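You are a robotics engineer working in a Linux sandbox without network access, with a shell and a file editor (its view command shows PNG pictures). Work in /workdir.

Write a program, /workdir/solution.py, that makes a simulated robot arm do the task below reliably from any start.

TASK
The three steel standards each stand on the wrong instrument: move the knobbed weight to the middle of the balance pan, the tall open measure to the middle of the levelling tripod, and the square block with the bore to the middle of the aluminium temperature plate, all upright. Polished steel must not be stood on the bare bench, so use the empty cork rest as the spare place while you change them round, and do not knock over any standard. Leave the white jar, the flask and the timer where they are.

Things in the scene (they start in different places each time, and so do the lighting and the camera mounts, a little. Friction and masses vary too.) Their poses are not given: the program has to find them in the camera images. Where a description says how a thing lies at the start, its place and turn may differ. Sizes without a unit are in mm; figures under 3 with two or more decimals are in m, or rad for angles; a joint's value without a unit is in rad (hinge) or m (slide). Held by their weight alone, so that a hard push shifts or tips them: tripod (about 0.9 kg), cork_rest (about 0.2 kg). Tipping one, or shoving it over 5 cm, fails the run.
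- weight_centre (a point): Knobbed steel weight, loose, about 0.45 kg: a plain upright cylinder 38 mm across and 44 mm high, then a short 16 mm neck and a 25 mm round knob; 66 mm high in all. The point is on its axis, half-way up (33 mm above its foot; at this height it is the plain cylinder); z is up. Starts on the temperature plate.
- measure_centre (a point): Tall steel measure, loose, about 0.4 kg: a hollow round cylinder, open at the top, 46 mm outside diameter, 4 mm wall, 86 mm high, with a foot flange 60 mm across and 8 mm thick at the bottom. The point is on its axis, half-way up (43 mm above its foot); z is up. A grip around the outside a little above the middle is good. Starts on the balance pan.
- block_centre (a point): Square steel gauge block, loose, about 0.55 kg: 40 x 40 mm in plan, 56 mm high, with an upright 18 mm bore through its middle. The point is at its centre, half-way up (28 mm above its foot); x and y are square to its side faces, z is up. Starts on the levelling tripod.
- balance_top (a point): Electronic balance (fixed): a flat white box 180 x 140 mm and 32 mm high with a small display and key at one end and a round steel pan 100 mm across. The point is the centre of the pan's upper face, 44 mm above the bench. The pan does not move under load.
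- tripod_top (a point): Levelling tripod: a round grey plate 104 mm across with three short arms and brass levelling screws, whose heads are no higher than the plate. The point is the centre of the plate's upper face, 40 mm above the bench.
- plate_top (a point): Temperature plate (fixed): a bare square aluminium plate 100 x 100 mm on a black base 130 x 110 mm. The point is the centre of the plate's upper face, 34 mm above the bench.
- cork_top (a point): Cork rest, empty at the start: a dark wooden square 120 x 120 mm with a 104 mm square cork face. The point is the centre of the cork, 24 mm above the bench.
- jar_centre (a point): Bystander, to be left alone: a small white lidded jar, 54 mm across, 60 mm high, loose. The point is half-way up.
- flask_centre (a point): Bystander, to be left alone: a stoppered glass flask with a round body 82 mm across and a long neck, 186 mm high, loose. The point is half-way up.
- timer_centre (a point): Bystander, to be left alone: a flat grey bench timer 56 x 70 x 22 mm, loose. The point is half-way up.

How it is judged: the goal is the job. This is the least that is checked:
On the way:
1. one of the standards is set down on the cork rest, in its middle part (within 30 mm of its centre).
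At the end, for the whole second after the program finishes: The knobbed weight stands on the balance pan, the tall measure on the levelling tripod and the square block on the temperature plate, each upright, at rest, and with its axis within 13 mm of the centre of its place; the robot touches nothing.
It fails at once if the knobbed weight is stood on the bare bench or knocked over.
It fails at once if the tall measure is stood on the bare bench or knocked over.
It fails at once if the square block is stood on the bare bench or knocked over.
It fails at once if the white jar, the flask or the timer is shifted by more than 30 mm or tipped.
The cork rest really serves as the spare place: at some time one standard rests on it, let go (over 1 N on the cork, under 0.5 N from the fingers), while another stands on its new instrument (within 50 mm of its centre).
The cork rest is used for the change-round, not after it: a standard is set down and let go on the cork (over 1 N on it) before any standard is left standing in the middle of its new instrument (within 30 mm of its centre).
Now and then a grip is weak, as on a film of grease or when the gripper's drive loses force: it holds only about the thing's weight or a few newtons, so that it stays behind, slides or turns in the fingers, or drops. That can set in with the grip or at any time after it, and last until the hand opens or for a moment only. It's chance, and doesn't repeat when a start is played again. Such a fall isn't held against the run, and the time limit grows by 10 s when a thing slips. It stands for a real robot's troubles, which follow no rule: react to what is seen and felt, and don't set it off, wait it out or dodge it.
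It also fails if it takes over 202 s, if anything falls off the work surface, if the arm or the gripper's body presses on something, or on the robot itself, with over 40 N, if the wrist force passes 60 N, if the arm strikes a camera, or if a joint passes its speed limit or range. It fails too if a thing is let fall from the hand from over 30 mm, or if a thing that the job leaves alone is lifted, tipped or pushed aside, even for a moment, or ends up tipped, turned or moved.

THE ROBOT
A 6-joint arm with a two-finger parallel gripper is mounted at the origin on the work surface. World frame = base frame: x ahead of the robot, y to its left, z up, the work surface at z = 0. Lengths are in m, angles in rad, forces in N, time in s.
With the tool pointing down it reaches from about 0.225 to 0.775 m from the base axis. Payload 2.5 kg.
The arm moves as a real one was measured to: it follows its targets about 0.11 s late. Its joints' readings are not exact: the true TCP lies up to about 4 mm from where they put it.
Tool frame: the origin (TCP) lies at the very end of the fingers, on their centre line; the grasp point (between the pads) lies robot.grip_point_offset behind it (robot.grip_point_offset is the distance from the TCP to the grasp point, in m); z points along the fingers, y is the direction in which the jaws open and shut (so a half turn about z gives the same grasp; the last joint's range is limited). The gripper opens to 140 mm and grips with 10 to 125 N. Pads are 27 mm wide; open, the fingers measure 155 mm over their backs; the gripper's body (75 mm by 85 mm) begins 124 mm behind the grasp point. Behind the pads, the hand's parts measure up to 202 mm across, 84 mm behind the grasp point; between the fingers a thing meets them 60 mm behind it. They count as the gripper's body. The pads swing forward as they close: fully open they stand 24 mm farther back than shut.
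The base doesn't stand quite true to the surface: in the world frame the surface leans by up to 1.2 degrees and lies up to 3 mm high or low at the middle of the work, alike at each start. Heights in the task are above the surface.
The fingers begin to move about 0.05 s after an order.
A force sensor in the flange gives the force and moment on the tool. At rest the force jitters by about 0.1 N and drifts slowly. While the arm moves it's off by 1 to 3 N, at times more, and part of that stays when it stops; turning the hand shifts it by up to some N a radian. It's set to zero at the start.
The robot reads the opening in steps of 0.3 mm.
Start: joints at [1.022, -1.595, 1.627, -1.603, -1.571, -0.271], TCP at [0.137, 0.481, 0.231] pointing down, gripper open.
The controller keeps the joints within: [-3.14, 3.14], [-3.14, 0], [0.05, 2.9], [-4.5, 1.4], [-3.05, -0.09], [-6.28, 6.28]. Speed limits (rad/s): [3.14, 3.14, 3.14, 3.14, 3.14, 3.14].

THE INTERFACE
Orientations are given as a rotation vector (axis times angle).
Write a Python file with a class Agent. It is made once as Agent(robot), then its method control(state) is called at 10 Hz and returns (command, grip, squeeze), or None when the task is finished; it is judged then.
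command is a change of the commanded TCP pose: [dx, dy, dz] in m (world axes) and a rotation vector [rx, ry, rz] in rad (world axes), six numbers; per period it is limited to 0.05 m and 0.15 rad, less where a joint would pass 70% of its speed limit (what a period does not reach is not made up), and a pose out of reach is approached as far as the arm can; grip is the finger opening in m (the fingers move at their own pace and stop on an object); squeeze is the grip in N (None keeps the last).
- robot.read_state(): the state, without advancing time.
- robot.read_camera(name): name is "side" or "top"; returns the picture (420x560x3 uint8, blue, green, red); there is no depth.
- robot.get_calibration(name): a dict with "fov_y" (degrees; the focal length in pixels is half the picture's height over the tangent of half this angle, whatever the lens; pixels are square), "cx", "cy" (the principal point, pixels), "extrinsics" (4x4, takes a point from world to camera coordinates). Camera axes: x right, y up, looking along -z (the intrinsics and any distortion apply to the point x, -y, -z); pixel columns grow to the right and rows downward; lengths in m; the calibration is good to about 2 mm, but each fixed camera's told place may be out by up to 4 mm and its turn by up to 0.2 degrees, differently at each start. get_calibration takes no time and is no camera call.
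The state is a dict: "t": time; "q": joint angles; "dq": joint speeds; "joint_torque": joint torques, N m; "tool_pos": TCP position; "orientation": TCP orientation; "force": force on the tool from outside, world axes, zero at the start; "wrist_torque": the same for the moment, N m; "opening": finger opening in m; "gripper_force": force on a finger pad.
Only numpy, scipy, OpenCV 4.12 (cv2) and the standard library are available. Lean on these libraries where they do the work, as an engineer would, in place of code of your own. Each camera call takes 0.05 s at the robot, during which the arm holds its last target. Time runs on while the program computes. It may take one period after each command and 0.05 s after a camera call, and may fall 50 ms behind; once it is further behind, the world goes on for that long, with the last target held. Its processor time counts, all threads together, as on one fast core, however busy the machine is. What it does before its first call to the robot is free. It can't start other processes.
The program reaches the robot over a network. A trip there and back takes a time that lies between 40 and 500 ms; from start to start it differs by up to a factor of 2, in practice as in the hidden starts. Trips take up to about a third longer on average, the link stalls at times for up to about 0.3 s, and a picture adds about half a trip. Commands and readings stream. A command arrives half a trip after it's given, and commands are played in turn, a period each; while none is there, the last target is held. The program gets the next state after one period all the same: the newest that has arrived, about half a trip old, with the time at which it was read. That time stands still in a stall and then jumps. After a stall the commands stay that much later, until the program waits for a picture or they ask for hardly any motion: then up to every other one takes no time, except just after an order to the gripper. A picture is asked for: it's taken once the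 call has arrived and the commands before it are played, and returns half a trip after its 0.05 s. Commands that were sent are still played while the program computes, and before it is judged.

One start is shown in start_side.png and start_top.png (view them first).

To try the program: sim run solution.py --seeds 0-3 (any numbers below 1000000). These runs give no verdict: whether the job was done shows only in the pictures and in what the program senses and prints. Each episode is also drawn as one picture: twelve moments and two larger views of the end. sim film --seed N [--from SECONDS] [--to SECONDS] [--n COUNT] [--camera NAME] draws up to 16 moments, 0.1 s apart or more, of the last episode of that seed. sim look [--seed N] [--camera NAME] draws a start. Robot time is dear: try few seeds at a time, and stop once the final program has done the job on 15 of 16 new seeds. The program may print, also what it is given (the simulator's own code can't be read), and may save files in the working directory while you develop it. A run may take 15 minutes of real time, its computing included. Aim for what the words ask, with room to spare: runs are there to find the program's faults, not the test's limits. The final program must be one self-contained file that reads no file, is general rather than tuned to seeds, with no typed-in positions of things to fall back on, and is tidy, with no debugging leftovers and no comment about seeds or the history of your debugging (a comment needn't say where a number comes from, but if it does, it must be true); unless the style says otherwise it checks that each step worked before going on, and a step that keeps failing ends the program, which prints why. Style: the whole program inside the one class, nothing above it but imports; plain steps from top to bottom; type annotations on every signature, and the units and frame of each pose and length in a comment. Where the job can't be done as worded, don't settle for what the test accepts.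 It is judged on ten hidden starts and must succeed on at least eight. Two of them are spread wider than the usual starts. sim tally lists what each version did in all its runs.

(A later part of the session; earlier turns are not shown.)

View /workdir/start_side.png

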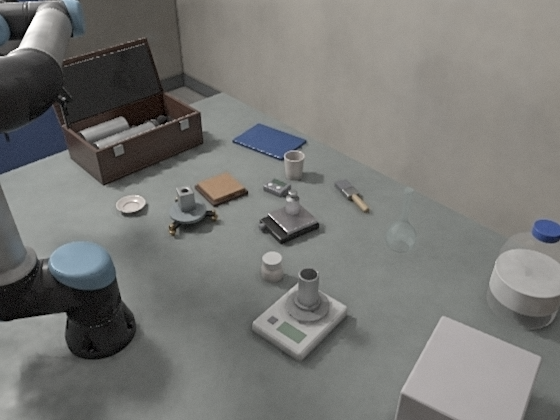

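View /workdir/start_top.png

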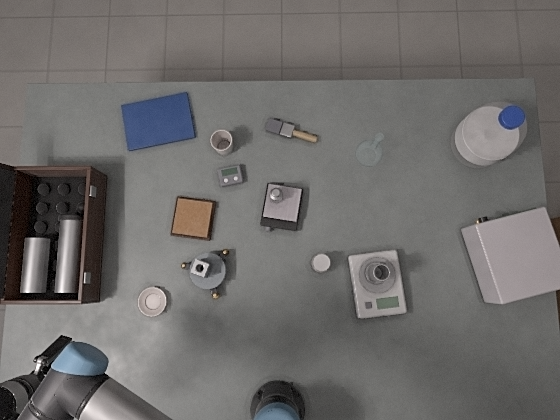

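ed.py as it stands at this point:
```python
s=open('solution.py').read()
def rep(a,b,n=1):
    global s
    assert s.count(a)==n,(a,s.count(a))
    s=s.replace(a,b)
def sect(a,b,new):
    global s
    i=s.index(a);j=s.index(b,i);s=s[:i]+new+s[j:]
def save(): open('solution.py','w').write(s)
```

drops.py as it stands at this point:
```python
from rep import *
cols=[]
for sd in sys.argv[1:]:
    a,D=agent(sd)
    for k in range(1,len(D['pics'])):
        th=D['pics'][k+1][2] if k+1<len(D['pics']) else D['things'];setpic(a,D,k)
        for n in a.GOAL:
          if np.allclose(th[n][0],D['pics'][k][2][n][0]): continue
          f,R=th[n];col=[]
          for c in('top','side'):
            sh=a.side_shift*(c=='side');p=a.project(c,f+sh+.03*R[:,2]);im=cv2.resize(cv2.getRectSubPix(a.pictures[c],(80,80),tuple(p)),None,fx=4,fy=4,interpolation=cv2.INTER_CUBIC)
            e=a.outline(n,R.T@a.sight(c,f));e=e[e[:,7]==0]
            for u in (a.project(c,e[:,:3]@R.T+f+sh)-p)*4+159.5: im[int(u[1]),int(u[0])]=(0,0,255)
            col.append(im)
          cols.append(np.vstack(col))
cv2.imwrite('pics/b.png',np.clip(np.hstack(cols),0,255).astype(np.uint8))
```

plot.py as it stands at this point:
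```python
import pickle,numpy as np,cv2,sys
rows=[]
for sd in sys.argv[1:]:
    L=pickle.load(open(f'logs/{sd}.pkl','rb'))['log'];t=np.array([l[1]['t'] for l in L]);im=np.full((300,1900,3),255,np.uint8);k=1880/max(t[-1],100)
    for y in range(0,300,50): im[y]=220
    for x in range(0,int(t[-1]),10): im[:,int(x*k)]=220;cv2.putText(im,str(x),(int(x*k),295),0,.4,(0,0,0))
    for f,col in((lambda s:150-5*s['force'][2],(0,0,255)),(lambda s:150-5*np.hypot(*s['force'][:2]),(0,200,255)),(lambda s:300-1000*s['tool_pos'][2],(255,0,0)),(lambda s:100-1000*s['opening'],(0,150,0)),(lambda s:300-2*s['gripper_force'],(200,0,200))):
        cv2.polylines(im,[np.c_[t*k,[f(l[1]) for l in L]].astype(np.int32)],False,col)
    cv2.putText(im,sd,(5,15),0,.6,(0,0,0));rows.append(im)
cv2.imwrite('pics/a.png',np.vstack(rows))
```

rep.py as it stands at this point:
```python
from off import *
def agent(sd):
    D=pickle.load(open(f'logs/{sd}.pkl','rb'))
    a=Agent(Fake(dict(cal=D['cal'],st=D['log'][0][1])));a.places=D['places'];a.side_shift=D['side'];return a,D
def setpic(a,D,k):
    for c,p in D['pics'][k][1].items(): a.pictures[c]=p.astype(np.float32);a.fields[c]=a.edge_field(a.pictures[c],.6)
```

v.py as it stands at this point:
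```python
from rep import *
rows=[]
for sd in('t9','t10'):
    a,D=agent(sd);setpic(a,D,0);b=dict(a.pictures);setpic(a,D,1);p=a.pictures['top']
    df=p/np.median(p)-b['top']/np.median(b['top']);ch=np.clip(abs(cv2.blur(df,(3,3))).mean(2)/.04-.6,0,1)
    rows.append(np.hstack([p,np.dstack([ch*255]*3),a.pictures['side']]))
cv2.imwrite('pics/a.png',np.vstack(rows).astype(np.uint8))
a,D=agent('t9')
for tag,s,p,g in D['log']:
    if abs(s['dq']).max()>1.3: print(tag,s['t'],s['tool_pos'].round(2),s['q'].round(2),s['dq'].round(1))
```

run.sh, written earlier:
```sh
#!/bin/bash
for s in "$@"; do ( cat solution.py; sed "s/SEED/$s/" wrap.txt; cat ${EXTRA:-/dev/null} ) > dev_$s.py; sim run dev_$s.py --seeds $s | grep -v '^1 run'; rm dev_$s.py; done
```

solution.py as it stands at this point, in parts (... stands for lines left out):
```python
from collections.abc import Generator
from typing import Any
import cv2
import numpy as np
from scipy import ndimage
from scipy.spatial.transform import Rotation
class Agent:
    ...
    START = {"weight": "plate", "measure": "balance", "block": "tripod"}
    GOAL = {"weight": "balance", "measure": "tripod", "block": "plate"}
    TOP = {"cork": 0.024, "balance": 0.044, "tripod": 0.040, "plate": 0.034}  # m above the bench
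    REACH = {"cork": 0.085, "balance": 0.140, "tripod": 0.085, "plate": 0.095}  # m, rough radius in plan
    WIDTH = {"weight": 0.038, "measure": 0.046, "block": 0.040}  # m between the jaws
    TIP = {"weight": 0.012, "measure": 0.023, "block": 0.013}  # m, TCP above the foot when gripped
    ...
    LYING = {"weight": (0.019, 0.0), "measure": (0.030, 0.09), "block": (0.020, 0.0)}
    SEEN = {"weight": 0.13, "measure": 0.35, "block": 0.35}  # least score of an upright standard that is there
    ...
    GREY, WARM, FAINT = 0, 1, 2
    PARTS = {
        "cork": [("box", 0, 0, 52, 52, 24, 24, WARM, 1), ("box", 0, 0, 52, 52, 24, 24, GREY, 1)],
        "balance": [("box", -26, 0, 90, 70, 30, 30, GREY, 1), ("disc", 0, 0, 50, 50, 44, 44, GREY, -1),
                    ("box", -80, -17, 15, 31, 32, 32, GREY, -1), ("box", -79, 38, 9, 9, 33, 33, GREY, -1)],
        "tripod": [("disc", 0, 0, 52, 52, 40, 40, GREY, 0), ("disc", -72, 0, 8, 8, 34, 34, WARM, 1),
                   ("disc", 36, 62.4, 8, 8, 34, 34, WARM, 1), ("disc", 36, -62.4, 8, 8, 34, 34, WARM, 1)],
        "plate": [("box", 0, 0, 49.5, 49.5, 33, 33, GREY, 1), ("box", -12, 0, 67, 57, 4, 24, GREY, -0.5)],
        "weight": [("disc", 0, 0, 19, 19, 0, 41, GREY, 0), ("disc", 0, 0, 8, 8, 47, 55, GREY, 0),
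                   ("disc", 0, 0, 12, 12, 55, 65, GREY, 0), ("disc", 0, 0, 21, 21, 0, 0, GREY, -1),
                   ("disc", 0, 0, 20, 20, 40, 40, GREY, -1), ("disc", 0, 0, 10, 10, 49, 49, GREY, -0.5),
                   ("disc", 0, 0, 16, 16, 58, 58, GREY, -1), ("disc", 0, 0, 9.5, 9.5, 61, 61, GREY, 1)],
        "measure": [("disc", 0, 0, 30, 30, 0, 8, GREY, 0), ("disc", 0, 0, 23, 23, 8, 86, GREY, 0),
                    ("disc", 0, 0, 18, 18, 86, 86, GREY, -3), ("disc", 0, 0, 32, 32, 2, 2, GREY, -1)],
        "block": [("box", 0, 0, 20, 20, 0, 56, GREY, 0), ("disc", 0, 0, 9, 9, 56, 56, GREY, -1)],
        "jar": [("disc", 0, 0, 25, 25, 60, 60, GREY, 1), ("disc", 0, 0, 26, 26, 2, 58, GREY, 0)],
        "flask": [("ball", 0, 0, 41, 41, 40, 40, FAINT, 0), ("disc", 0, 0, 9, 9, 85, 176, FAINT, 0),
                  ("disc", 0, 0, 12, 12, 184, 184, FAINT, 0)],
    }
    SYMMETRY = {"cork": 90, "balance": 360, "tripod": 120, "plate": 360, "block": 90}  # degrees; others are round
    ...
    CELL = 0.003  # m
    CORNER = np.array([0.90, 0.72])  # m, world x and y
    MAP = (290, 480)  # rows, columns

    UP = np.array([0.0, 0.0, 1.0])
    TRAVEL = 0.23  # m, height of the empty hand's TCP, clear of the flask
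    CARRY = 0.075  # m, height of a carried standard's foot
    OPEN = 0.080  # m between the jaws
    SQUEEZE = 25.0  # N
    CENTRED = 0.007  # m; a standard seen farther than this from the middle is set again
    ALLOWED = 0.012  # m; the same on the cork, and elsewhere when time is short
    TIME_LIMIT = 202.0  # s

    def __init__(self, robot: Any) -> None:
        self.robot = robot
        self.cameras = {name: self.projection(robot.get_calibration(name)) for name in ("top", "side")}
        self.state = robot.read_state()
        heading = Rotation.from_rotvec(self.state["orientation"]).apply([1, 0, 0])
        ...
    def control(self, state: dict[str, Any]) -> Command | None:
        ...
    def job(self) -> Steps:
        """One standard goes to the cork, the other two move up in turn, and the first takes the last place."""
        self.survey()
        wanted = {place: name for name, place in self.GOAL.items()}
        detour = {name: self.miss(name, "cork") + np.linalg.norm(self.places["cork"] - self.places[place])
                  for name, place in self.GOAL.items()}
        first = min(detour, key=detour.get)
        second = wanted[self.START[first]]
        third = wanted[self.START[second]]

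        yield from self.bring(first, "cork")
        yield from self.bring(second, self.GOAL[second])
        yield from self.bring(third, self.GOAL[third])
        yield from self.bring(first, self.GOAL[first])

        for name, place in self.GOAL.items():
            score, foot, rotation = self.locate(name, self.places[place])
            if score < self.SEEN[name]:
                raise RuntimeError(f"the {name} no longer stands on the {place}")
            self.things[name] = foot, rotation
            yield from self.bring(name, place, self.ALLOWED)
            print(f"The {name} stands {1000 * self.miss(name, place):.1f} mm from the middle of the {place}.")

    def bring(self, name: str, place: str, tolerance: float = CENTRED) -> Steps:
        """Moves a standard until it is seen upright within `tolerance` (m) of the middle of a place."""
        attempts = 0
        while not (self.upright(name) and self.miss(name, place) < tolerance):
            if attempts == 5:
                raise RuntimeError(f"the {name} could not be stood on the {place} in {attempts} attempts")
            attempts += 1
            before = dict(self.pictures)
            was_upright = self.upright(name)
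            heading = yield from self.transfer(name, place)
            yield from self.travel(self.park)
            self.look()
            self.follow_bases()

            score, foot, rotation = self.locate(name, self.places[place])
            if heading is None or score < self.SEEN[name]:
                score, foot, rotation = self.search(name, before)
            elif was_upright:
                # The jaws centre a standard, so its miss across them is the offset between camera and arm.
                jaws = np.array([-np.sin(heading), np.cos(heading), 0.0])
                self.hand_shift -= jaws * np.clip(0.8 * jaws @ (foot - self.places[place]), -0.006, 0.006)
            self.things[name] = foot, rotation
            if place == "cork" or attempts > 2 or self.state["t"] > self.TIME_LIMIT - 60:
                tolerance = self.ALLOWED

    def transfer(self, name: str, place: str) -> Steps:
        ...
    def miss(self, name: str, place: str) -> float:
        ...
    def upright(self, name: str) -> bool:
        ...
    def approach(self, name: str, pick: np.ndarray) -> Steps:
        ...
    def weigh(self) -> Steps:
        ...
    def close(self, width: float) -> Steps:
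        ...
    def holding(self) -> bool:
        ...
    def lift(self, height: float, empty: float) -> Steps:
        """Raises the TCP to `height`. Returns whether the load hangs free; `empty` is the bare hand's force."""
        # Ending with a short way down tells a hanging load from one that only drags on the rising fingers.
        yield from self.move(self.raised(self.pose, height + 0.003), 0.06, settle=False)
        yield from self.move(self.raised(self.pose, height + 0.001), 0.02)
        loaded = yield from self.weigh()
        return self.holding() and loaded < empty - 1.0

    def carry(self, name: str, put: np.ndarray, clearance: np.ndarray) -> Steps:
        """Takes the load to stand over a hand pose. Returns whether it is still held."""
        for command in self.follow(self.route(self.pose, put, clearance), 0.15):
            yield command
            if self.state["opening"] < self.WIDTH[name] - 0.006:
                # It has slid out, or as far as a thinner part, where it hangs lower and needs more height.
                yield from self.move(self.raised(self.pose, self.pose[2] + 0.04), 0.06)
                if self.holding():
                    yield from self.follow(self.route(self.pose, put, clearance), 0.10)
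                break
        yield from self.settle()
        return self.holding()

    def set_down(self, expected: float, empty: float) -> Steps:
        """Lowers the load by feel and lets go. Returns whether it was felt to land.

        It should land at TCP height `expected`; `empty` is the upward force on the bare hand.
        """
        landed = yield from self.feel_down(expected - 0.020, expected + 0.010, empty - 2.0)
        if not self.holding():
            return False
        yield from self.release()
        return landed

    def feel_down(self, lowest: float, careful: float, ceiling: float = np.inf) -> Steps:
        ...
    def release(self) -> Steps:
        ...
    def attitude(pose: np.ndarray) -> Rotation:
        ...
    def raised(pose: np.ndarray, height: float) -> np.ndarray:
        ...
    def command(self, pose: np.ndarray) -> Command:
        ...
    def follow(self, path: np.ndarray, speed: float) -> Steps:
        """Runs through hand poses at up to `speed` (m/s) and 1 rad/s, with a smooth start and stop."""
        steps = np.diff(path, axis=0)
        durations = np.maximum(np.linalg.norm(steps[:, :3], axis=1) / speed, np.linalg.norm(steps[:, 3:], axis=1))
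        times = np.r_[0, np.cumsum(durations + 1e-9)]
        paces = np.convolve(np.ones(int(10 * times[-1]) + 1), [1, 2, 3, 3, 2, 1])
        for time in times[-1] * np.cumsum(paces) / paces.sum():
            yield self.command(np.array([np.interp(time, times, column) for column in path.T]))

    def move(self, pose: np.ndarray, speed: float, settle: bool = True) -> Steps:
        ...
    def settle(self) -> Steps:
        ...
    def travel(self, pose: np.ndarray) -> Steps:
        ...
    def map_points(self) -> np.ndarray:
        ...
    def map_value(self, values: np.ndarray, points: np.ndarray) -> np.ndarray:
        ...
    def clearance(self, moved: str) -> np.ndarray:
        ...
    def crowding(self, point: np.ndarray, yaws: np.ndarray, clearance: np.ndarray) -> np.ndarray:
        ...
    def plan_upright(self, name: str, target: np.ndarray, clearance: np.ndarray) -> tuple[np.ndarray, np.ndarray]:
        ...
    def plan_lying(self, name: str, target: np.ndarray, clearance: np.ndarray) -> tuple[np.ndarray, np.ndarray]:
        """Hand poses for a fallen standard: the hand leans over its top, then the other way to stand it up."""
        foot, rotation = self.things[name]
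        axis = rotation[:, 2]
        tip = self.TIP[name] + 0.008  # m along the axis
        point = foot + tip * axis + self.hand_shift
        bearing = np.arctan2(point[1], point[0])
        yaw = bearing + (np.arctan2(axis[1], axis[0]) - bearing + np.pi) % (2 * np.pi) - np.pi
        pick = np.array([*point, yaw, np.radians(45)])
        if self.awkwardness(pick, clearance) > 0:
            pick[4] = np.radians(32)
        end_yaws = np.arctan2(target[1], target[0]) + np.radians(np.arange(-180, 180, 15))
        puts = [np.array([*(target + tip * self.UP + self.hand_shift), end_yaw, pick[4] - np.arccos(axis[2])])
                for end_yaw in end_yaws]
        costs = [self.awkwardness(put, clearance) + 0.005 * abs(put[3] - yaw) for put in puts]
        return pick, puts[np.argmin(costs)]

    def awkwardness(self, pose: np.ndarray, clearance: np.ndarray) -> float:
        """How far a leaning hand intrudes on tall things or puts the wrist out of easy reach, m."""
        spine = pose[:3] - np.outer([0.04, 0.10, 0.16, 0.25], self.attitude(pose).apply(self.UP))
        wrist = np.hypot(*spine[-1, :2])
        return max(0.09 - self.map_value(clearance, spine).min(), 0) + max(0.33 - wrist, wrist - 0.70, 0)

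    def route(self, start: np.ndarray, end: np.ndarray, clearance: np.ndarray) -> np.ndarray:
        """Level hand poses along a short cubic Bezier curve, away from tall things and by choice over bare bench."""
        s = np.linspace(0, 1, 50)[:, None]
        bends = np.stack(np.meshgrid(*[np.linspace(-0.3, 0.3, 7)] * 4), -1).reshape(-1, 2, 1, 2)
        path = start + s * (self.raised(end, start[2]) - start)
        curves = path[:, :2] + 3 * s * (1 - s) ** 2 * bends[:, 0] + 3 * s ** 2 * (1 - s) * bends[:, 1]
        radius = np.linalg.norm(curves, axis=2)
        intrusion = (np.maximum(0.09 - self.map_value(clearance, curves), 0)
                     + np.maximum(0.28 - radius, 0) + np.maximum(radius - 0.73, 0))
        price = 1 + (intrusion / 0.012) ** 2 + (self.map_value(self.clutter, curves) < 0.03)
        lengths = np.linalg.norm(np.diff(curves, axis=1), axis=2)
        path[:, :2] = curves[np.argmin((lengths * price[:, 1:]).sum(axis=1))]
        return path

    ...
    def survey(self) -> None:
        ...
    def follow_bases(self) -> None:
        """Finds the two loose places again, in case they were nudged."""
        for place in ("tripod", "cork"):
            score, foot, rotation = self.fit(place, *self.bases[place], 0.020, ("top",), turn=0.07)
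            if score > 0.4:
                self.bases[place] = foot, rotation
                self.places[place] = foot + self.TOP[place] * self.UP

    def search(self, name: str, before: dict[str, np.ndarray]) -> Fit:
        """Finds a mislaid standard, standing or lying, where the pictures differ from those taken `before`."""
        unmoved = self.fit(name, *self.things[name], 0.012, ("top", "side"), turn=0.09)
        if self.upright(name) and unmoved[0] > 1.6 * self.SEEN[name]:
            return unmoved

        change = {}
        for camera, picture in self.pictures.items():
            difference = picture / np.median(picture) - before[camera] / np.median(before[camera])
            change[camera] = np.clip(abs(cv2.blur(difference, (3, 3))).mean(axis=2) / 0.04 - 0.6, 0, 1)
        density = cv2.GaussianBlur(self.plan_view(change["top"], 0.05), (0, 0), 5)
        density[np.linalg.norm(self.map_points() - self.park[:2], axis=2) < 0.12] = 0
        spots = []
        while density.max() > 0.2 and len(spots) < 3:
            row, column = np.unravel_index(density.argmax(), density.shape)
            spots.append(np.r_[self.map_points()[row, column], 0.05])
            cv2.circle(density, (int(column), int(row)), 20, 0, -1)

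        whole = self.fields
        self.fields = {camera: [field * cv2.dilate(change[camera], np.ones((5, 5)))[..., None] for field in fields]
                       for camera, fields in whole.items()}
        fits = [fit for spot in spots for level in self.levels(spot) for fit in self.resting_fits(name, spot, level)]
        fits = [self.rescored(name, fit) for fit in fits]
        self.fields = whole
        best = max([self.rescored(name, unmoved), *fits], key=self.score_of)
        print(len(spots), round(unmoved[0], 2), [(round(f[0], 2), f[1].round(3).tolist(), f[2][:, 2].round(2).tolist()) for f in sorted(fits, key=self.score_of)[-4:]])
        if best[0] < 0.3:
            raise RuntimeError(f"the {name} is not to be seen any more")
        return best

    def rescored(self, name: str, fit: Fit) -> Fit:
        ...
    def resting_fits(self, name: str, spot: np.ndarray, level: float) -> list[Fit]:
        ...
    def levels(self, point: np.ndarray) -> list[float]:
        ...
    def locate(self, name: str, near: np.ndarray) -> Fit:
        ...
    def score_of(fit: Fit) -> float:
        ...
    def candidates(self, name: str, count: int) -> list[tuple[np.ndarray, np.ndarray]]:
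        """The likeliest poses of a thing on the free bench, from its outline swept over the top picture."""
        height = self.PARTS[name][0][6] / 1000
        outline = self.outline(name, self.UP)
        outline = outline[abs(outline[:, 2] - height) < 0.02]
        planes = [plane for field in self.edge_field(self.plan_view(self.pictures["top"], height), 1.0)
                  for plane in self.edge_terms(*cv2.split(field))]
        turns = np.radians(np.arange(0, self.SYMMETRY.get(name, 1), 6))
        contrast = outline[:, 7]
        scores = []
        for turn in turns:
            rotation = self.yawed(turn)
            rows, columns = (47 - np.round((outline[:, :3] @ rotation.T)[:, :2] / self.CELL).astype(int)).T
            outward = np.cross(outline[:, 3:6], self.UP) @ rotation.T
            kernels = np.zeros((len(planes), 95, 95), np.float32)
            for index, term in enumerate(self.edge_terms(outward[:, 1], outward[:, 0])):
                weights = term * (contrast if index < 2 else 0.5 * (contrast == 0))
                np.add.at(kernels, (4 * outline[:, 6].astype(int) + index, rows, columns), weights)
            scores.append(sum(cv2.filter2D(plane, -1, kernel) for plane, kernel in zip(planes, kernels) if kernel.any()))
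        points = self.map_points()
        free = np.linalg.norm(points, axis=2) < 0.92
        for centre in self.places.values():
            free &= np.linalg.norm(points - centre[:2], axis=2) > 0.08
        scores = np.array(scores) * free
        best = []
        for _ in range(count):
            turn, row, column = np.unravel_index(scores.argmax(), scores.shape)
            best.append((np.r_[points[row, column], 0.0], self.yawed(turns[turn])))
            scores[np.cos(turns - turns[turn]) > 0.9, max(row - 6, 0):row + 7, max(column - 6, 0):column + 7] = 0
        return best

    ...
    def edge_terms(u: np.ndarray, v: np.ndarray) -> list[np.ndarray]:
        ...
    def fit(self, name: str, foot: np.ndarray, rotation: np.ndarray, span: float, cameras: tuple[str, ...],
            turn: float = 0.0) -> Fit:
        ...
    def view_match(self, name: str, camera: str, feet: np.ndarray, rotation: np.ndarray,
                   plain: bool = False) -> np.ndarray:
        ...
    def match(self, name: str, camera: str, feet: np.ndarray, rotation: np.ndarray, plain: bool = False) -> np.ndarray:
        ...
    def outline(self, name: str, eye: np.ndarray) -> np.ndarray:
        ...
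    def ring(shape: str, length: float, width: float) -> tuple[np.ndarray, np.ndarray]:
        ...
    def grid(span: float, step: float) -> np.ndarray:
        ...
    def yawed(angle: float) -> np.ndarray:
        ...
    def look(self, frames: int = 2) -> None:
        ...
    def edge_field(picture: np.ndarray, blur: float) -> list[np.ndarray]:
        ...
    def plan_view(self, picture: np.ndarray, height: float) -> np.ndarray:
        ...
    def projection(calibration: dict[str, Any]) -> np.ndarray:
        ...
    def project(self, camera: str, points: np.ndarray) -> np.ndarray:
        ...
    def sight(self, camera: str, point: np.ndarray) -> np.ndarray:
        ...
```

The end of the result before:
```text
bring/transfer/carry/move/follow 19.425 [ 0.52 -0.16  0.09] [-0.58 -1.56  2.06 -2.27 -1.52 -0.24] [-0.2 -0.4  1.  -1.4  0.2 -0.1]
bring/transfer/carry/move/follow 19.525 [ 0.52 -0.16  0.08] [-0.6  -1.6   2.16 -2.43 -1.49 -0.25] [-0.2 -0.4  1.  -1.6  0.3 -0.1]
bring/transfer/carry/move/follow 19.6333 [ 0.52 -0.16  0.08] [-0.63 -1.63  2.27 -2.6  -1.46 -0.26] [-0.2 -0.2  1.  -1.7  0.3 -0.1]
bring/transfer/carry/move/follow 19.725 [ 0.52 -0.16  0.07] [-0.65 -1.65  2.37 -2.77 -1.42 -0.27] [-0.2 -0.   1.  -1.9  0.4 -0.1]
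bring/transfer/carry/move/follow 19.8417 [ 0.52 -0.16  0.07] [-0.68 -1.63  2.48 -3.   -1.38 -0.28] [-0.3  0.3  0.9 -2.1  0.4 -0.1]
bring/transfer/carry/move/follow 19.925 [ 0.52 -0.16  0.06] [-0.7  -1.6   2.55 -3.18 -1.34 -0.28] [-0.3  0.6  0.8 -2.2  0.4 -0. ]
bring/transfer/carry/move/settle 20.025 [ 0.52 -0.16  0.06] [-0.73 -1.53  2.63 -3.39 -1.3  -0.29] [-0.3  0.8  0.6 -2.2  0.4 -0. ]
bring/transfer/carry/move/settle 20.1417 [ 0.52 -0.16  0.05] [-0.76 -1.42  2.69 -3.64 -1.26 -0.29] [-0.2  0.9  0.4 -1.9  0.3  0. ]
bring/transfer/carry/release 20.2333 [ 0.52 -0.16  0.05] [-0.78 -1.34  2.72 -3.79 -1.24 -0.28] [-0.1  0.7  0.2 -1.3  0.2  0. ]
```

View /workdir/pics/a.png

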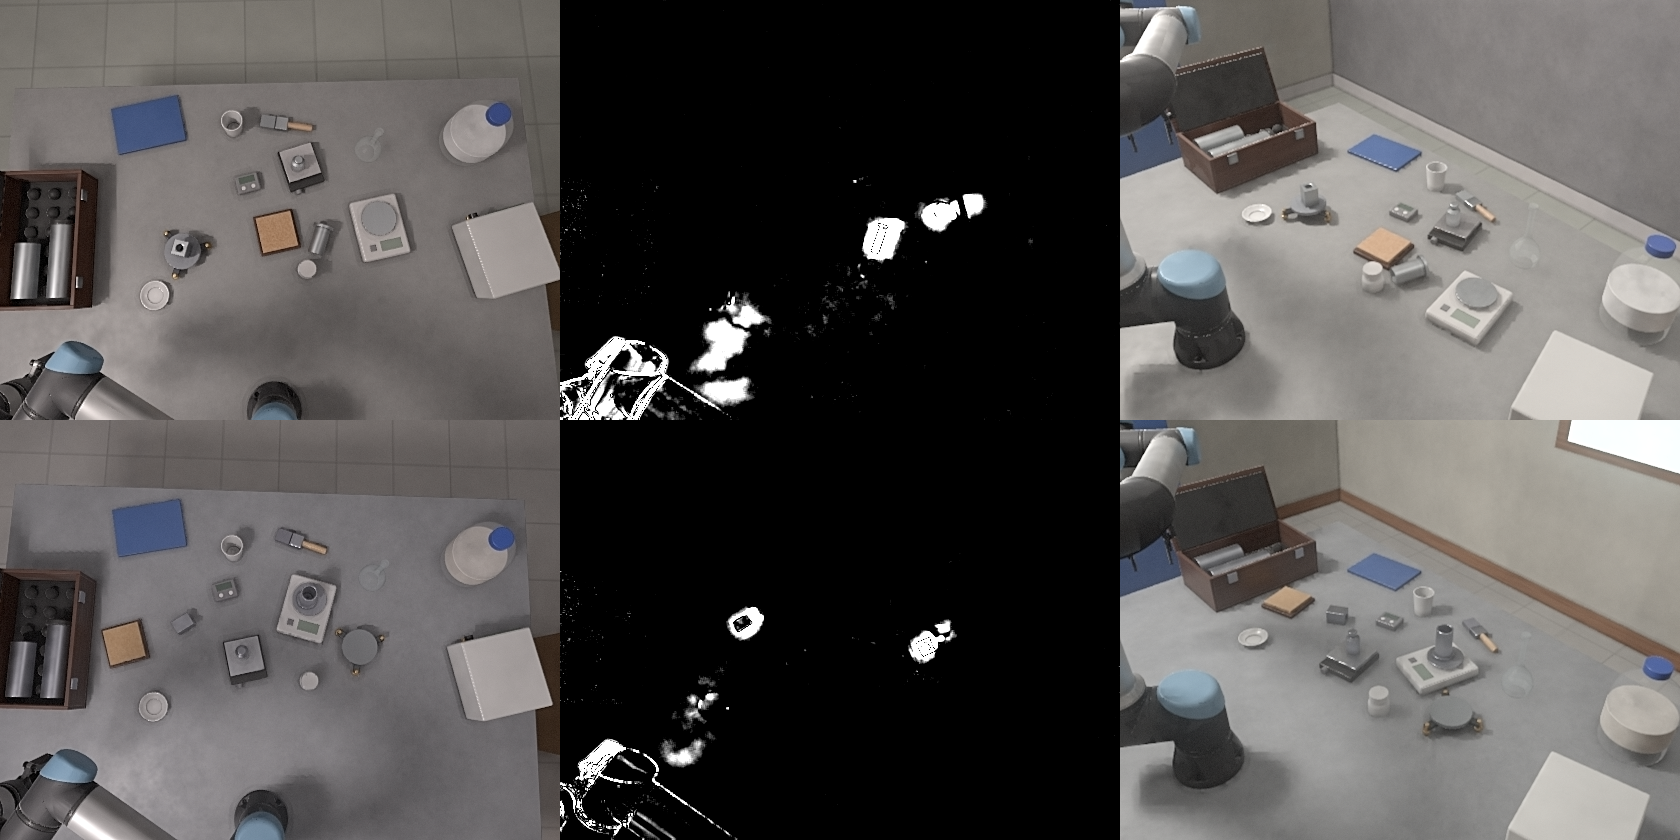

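```bash
cd /workdir; python3 - <<'E'
from ed import *
rep("            yield from self.travel(self.park)\n","            let_go = self.pose[:3].copy()\n            yield from self.travel(self.park)\n")
rep("self.search(name, before)","self.search(name, before, let_go)")
rep("before: dict[str, np.ndarray]) -> Fit:",'before: dict[str, np.ndarray], near: np.ndarray) -> Fit:')
rep('''those taken `before`."""''','''those taken `before`.

        Changes close to the world point `near` are tried first.
        """''')
sect("        density = cv2","        whole = ",'''        points = self.map_points()
        density = cv2.GaussianBlur(self.plan_view(change["top"], 0.05), (0, 0), 5)
        density *= (density > 0.15) / (1 + (np.linalg.norm(points - near[:2], axis=2) / 0.2) ** 2)
        spots = []
        while density.any() and len(spots) < 3:
            row, column = np.unravel_index(density.argmax(), density.shape)
            spots.append(np.r_[points[row, column], 0.05])
            cv2.circle(density, (int(column), int(row)), 20, 0, -1)

''')
rep('''at up to `speed` (m/s) and 1 rad/s, with a smooth start and stop."""
        steps = np.diff(path, axis=0)
        durations = np.maximum(np.linalg.norm(steps[:, :3], axis=1) / speed, np.linalg.norm(steps[:, 3:], axis=1))''','''at up to `speed` (m/s), with a smooth start and stop."""
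        steps = abs(np.diff(path, axis=0))
        turning = steps[:, 3] / 1.0 + steps[:, 4] / 0.4  # s, at the rad/s allowed in yaw and in pitch
        durations = np.maximum(np.linalg.norm(steps[:, :3], axis=1) / speed, turning)''')
rep("max(0.33 - wrist, wrist - 0.70, 0)","max(0.38 - wrist, wrist - 0.72, 0)")
save()
E
t(){ sed "s/NAME/$2/g;s/PITCH/$3/" inj.txt > inj_.txt; EXTRA=inj_.txt ./run.sh $1; cp logs/$1.pkl logs/t$1.pkl; }
t 9 measure -0.95; t 10 block -0.85; t 13 measure 0.95; python3 drops.py t9 t10 t13; python3 plot.py t9 t10 t13
```

View /workdir/pics/b.png

View /workdir/pics/a.png

```text
seed 9: ran (80.1 s, 9.12 s of it while the program computed)
  peaks (forces smoothed over 0.04 s; joint_speed as a share of its limit): {'wrist_N': 13.29, 'joint_speed': 0.43}
  printed:
    The measure fell from the hand.
    3 0.16 [(0.42, [0.503, -0.174, 0.03], [-0.9, 0.43, -0.09]), (0.42, [0.503, -0.174, 0.03], [-0.9, 0.43, -0.09]), (0.49, [0.51, -0.159, 0.03], [-0.95, 0.31, -0.09]), (0.49, [0.509, -0.159, 0.03], [-0.95, 0.31, -0.09])]
    plan [[0.477, -0.147, 0.027, 2.825, 0.559], [0.496, -0.015, 0.055, 2.059, -1.102]] 28.95
    final 0.006324555320336773 True 76.85
seed 9 drawn, picture: /workdir/pics/film_31_9.png
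seed 10: ran (80.14 s, 13.75 s of it while the program computed)
  peaks (forces smoothed over 0.04 s; joint_speed as a share of its limit): {'wrist_N': 9.13, 'joint_speed': 0.23}
  printed:
    The block fell from the hand.
    3 0.09 [(0.73, [0.526, 0.268, 0.02], [0.59, -0.81, 0.0]), (0.73, [0.526, 0.268, 0.02], [0.59, -0.81, 0.0]), (0.73, [0.526, 0.268, 0.02], [0.59, -0.81, 0.0]), (0.73, [0.527, 0.268, 0.02], [0.59, -0.81, 0.0])]
    plan [[0.537, 0.252, 0.02, -0.944, 0.785], [0.48, 0.415, 0.045, 0.186, -0.785]] 30.0917
    final 0.0030413812651491124 True 76.3333
seed 10 drawn, picture: /workdir/pics/film_32_10.png
seed 13: stopped at 22.16 s: the arm or the gripper's body pressed on something with over 40 N (gripper body/arm wrist3 on flask_c3) (22.16 s, 5.44 s of it while the program computed)
  peaks (forces smoothed over 0.04 s; joint_speed as a share of its limit): {'wrist_N': 38.29, 'joint_speed': 0.55}
seed 13 drawn, picture: /workdir/pics/film_33_13.png
```

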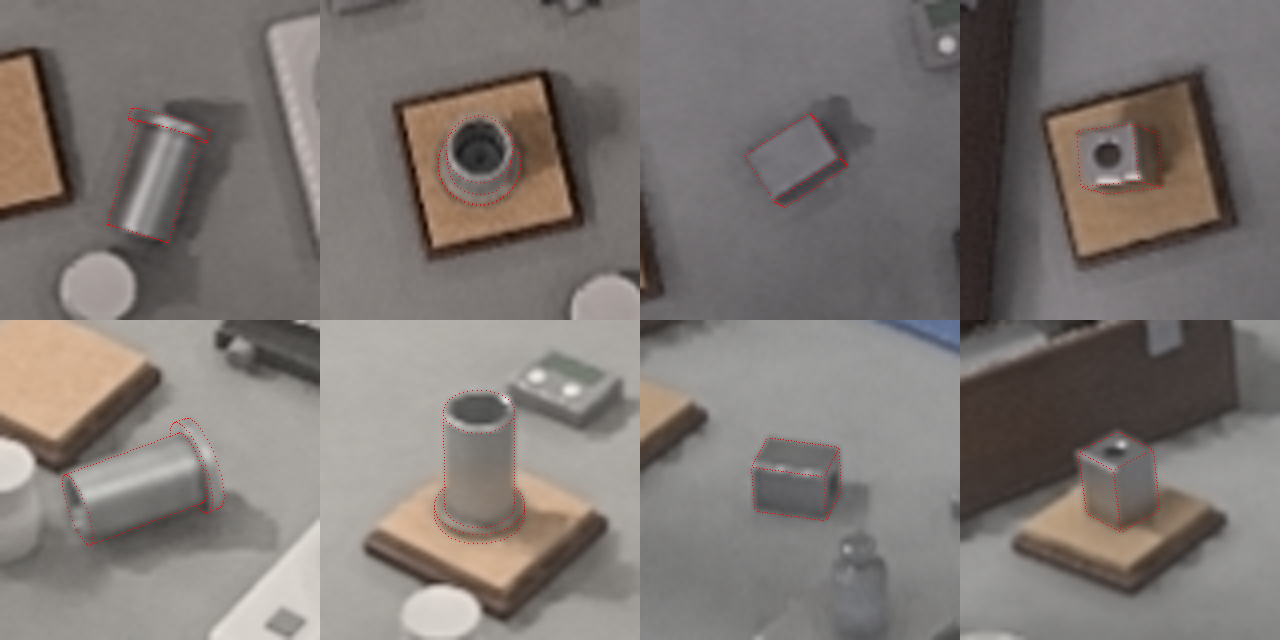

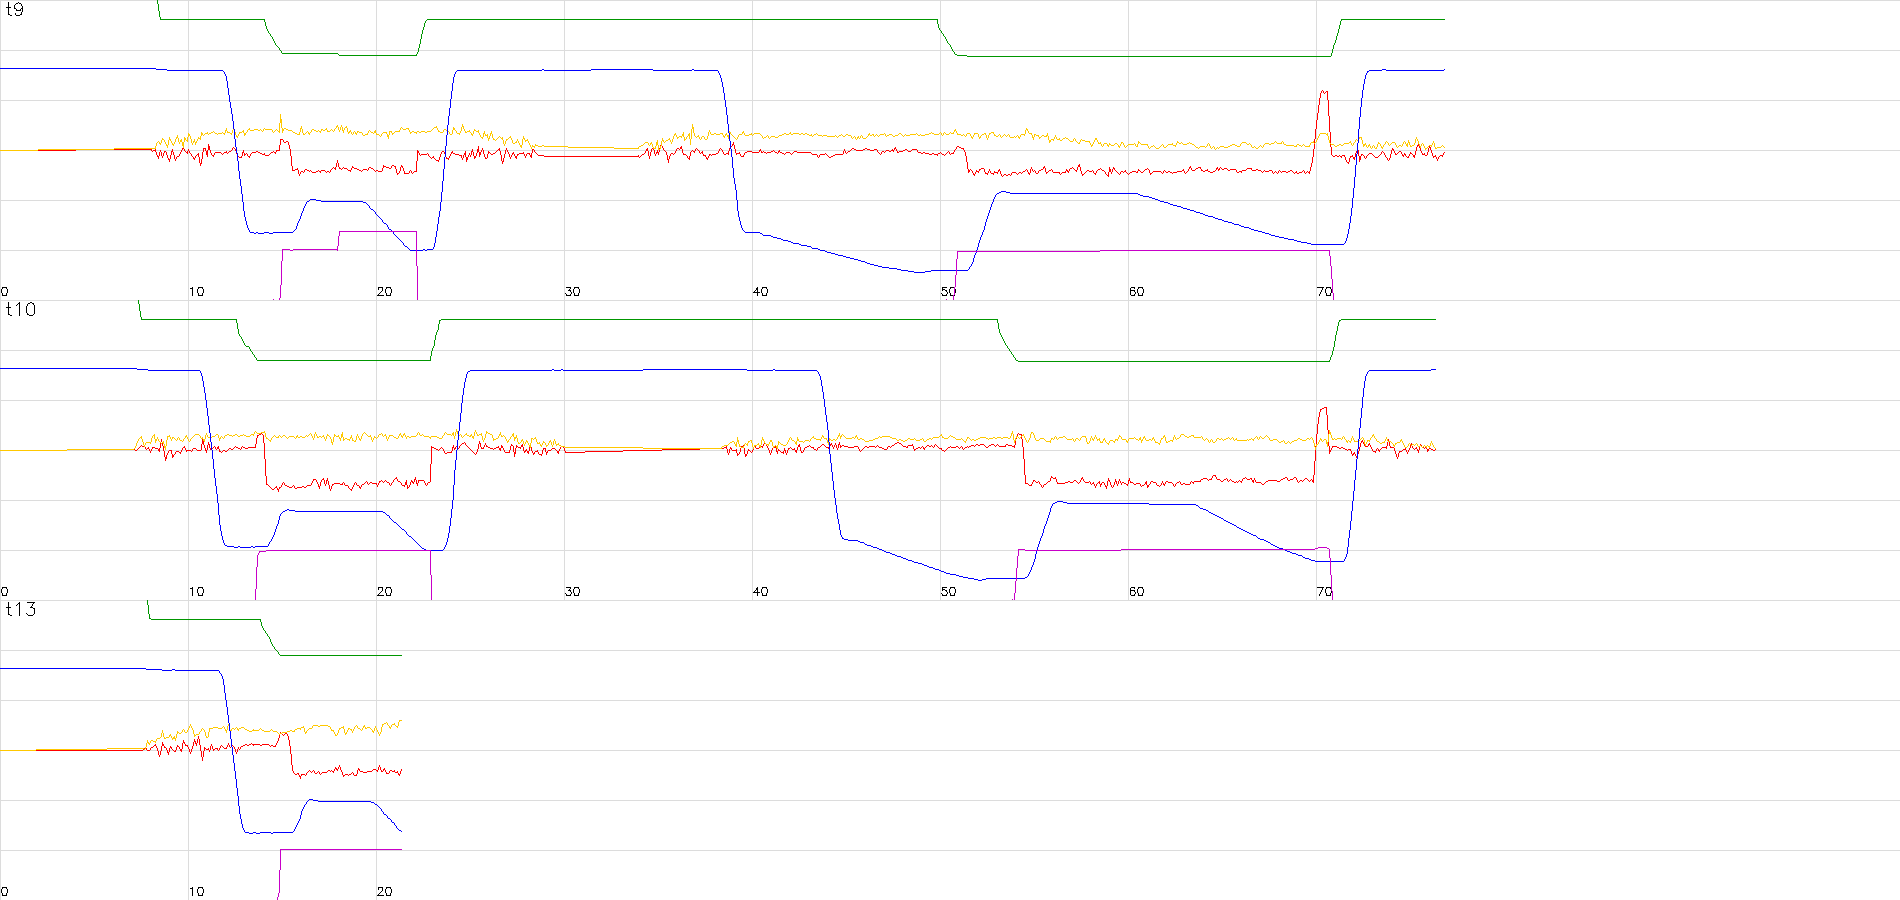

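```bash
cd /workdir; python3 - <<'E'
from ed import *
import re,ed
ed.s=re.sub(r"        print\(len\(spots\).*\n","",ed.s)
rep("    CENTRED = 0.007  # m; a standard seen farther than this from the middle is set again\n    ALLOWED = 0.012  # m; the same on the cork, and elsewhere when time is short\n","    ALLOWED = 0.010  # m from the middle of a place; a standard seen farther off is set again at once\n    CENTRED = 0.006  # m; one seen farther off than this is set again at the end, if there is time\n")
sect("            yield from self.bring(name, place, self.ALLOWED)","    def miss(",'''            if self.miss(name, place) > self.CENTRED and self.state["t"] < self.TIME_LIMIT - 45:
                yield from self.bring(name, place)
            print(f"The {name} stands {1000 * self.miss(name, place):.1f} mm from the middle of the {place}.")

    def bring(self, name: str, place: str) -> Steps:
        """Moves a standard to a place, and again if need be, until it is seen upright in the middle."""
        for _ in range(self.ATTEMPTS):
            before = dict(self.pictures)
            heading = yield from self.transfer(name, place)
            let_go = self.pose[:3].copy()
            yield from self.travel(self.park)
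            self.look()
            self.follow_bases()

            score, foot, rotation = self.locate(name, self.places[place])
            if heading is None or score < self.SEEN[name]:
                _, foot, rotation = self.search(name, before, let_go)
            elif self.upright(name):
                # The jaws centre a standard, so its miss across them is the offset between camera and arm.
                jaws = np.array([-np.sin(heading), np.cos(heading), 0.0])
                self.hand_shift -= jaws * np.clip(0.8 * jaws @ (foot - self.places[place]), -0.006, 0.006)
            self.things[name] = foot, rotation
            if self.upright(name) and self.miss(name, place) < self.ALLOWED:
                return
        raise RuntimeError(f"the {name} could not be stood on the {place} in {self.ATTEMPTS} attempts")

    def transfer(self, name: str, place: str) -> Steps:
        """Picks a standard up and sets it on a place. Returns the hand's heading there, or None after a mishap."""
        clearance = self.clearance(name)
        plan = self.plan_upright if self.upright(name) else self.plan_lying
        pick, put = plan(name, self.places[place], clearance)
        height = self.CARRY + put[2] - self.places[place][2]  # m, of the TCP while carrying

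        yield from self.travel(pick)
        if not (yield from self.approach(name, pick)):
            print(f"The fingers met something on the way down to the {name}.")
            return None

        empty = yield from self.weigh()  # N, upward force on the bare hand
        if not (yield from self.close(self.WIDTH[name])):
            print(f"The grip on the {name} is not sound.")
            yield from self.release()
            return None

        for extra in (0.0, 0.035, 0.050):  # m; a load that has slid hangs lower and needs more height
            if not (yield from self.lift(height + extra, empty)):
                print(f"The {name} does not hang in the hand.")
                yield from self.set_down(pick[2], empty)
                return None
            if put[4] != pick[4]:  # tilting the hand shifts the force reading
                empty = np.inf
            if (yield from self.carry(self.route(self.pose, put, clearance), empty)):
                break
            print(f"The {name} slipped on the way.")
        else:
            yield from self.follow(self.route(self.pose, put, clearance), 0.08)
            yield from self.settle()

        if not (yield from self.set_down(put[2], empty)):
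            print(f"The {name} was not felt to land on the {place}.")
            return None
        return put[3]

''')
rep("    TIME_LIMIT = ","    ATTEMPTS = 5  # for each move\n    TIME_LIMIT = ")
sect("    def carry(","    def set_down(",'''    def carry(self, path: np.ndarray, empty: float) -> Steps:
        """Takes the load through hand poses. Stops and returns False if it shifts, is lost or meets something."""
        opening = self.state["opening"]
        forces = [self.state["force"]] * 8
        unloaded = max(forces[0][2] + 2.5, empty - 0.5)
        for command in self.follow(path, 0.15):
            yield command
            forces.append(self.state["force"])
            force, earlier = np.median(forces[-3:], axis=0), np.median(forces[-8:], axis=0)
            if self.state["opening"] < opening - 0.005 or force[2] > unloaded or np.linalg.norm(force - earlier) > 7:
                return False
        yield from self.settle()
        return self.state["opening"] > opening - 0.005

''')
rep('''        landed = yield from self.feel_down(expected - 0.020, expected + 0.010, empty - 2.0)
''','''        landed = yield from self.feel_down(expected - 0.020, expected + 0.008, empty - 2.0)
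''')
rep('''        intrusion = (np.maximum(0.09 - self.map_value(clearance, curves), 0)
                     + np.maximum(0.28 - radius, 0) + np.maximum(radius - 0.73, 0))
''','''        lean = 0.18 * np.sin(path[:, 4:]) * np.c_[np.cos(path[:, 3]), np.sin(path[:, 3])]  # TCP to gripper body
        room = np.minimum(self.map_value(clearance, curves), self.map_value(clearance, curves + lean))
        intrusion = np.maximum(0.09 - room, 0) + np.maximum(0.28 - radius, 0) + np.maximum(radius - 0.73, 0)
''')
rep('''        end_yaws = np.arctan2(target''','''        if np.linalg.norm(self.spine(pick)[:, :2] - self.things["flask"][0][:2], axis=1).min() < 0.08:
            raise RuntimeError(f"the fallen {name} cannot be reached without touching the flask")
        end_yaws = np.arctan2(target''')
rep('''    def awkwardness(''','''    def spine(self, pose: np.ndarray) -> np.ndarray:
        """World points on the hand's centre line, from the fingers to the wrist."""
        return pose[:3] - np.outer([0.04, 0.10, 0.16, 0.25], self.attitude(pose).apply(self.UP))

    def awkwardness(''')
rep("        spine = pose[:3] - np.outer([0.04, 0.10, 0.16, 0.25], self.attitude(pose).apply(self.UP))\n","        spine = self.spine(pose)\n")
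save()
E
python3 off.py; cat > v.py <<'E'
from rep import *
from scipy.ndimage import median_filter
for sd in (0,1,2,3,5,6):
    a,D=agent(sd);r=[]
    for k in range(5):
        setpic(a,D,k);th=D['pics'][k+1][2] if k<4 else D['things'];s,f,R=a.locate('weight',a.places[min(a.places,key=lambda p:np.linalg.norm(a.places[p]-th['weight'][0]))]);r.append('%.2f/%.0f'%(s,1e3*np.linalg.norm(f-th['weight'][0])))
    L=D['log'];F=np.array([l[1]['force'][2] for l in L]);m=np.array([l[0]=='transfer/follow' for l in L]);lab,n=__import__('scipy').ndimage.label(m)
    print(sd,r,[round(float(median_filter(F[lab==i],3).max()-np.median(F[lab==i])),1) for i in range(1,n+1)],[round(float(median_filter(F[lab==i],3).max()),1) for i in range(1,n+1)])
E
python3 v.py; ./run.sh 100 101 102 103; python3 plot.py 100 101 102 103
```

View /workdir/pics/a.png

```text
0 12.4s [-9. -4.] [('weight', [-0.0, -8.0]), ('measure', [2.0, 1.0]), ('block', [10.0, 4.0])]0 ['0.39/0', '0.39/1', '0.22/1', '0.22/1', '0.23/1'] [1.6, 0.7, 1.5, 1.0] [-2.1, -4.3, -5.4, -2.7]
1 ['0.29/1', '0.29/1', '0.29/1', '0.36/0', '0.36/0'] [0.8, 0.7, 0.7, 0.6] [-4.1, -3.8, -4.2, -3.9]
2 ['0.34/0', '0.27/1', '0.27/1', '0.27/1', '0.17/1'] [0.7, 0.3, 1.4, 0.8] [-4.2, -6.3, -2.7, -4.4]
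3 ['0.44/0', '0.29/0', '0.29/0', '0.29/0', '0.35/0'] [1.1, 1.4, 0.7, 0.8] [-4.3, -5.5, -3.4, -4.6]
5 ['0.26/0', '0.30/1', '0.30/1', '0.30/1', '0.20/0'] [1.0, 1.3, 1.2, 0.8] [-2.6, -3.9, -3.2, -2.7]
6 ['0.37/0', '0.24/0', '0.25/0', '0.24/0', '0.27/0'] [0.4, 0.4, 1.0, 0.7] [-2.7, -5.7, -2.9, -2.7]
seed 100: ran (117.32 s, 8.43 s of it while the program computed)
  peaks (forces smoothed over 0.04 s; joint_speed as a share of its limit): {'wrist_N': 20.94, 'joint_speed': 0.25}
  printed:
    The weight stands 1.1 mm from the middle of the balance.
    The measure stands 2.5 mm from the middle of the tripod.
    The block stands 1.1 mm from the middle of the plate.
seed 100 drawn, picture: /workdir/pics/film_34_100.png
seed 101: ran (122.92 s, 11.08 s of it while the program computed)
  peaks (forces smoothed over 0.04 s; joint_speed as a share of its limit): {'wrist_N': 21.92, 'joint_speed': 0.25}
  printed:
    The weight stands 3.4 mm from the middle of the balance.
    The measure stands 1.8 mm from the middle of the tripod.
    The block stands 0.0 mm from the middle of the plate.
seed 101 drawn, picture: /workdir/pics/film_35_101.png
seed 102: ran (127.0 s, 8.73 s of it while the program computed)
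  peaks (forces smoothed over 0.04 s; joint_speed as a share of its limit): {'wrist_N': 19.49, 'joint_speed': 0.23}
  printed:
    The measure does not hang in the hand.
    The weight stands 3.6 mm from the middle of the balance.
    The measure stands 1.8 mm from the middle of the tripod.
    The block stands 4.5 mm from the middle of the plate.
seed 102 drawn, picture: /workdir/pics/film_36_102.png
seed 103: ran (138.22 s, 11.08 s of it while the program computed)
  peaks (forces smoothed over 0.04 s; joint_speed as a share of its limit): {'wrist_N': 20.33, 'joint_speed': 0.24}
  printed:
    The measure does not hang in the hand.
    The weight stands 1.1 mm from the middle of the balance.
    The measure stands 5.9 mm from the middle of the tripod.
    The block stands 2.2 mm from the middle of the plate.
seed 103 drawn, picture: /workdir/pics/film_37_103.png
Traceback (most recent call last):
  File "/workdir/off.py", line 25, in <module>
    print(i,'%.1fs'%(time.process_time()-t),(a.side_shift[:2]*1e3).round(),[(n,((a.things[n][0]-a.places[p])[:2]*1e3).round().tolist()) for n,p in a.START.items()],end='');ims.append(draw(a))
                                                                                                                                                                                       ~~~~^^^
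  File "/workdir/off.py", line 16, in draw
    y=a.grip_heading(n,f,R,t,c);y2=a.release_heading(y,t,c);r=a.route(np.r_[f,y,0],np.r_[t,y2,0],.1,c);col=[(0,255,0),(255,128,0),(255,0,255)][k]
      ^^^^^^^^^^^^^^
AttributeError: 'Agent' object has no attribute 'grip_heading'
```

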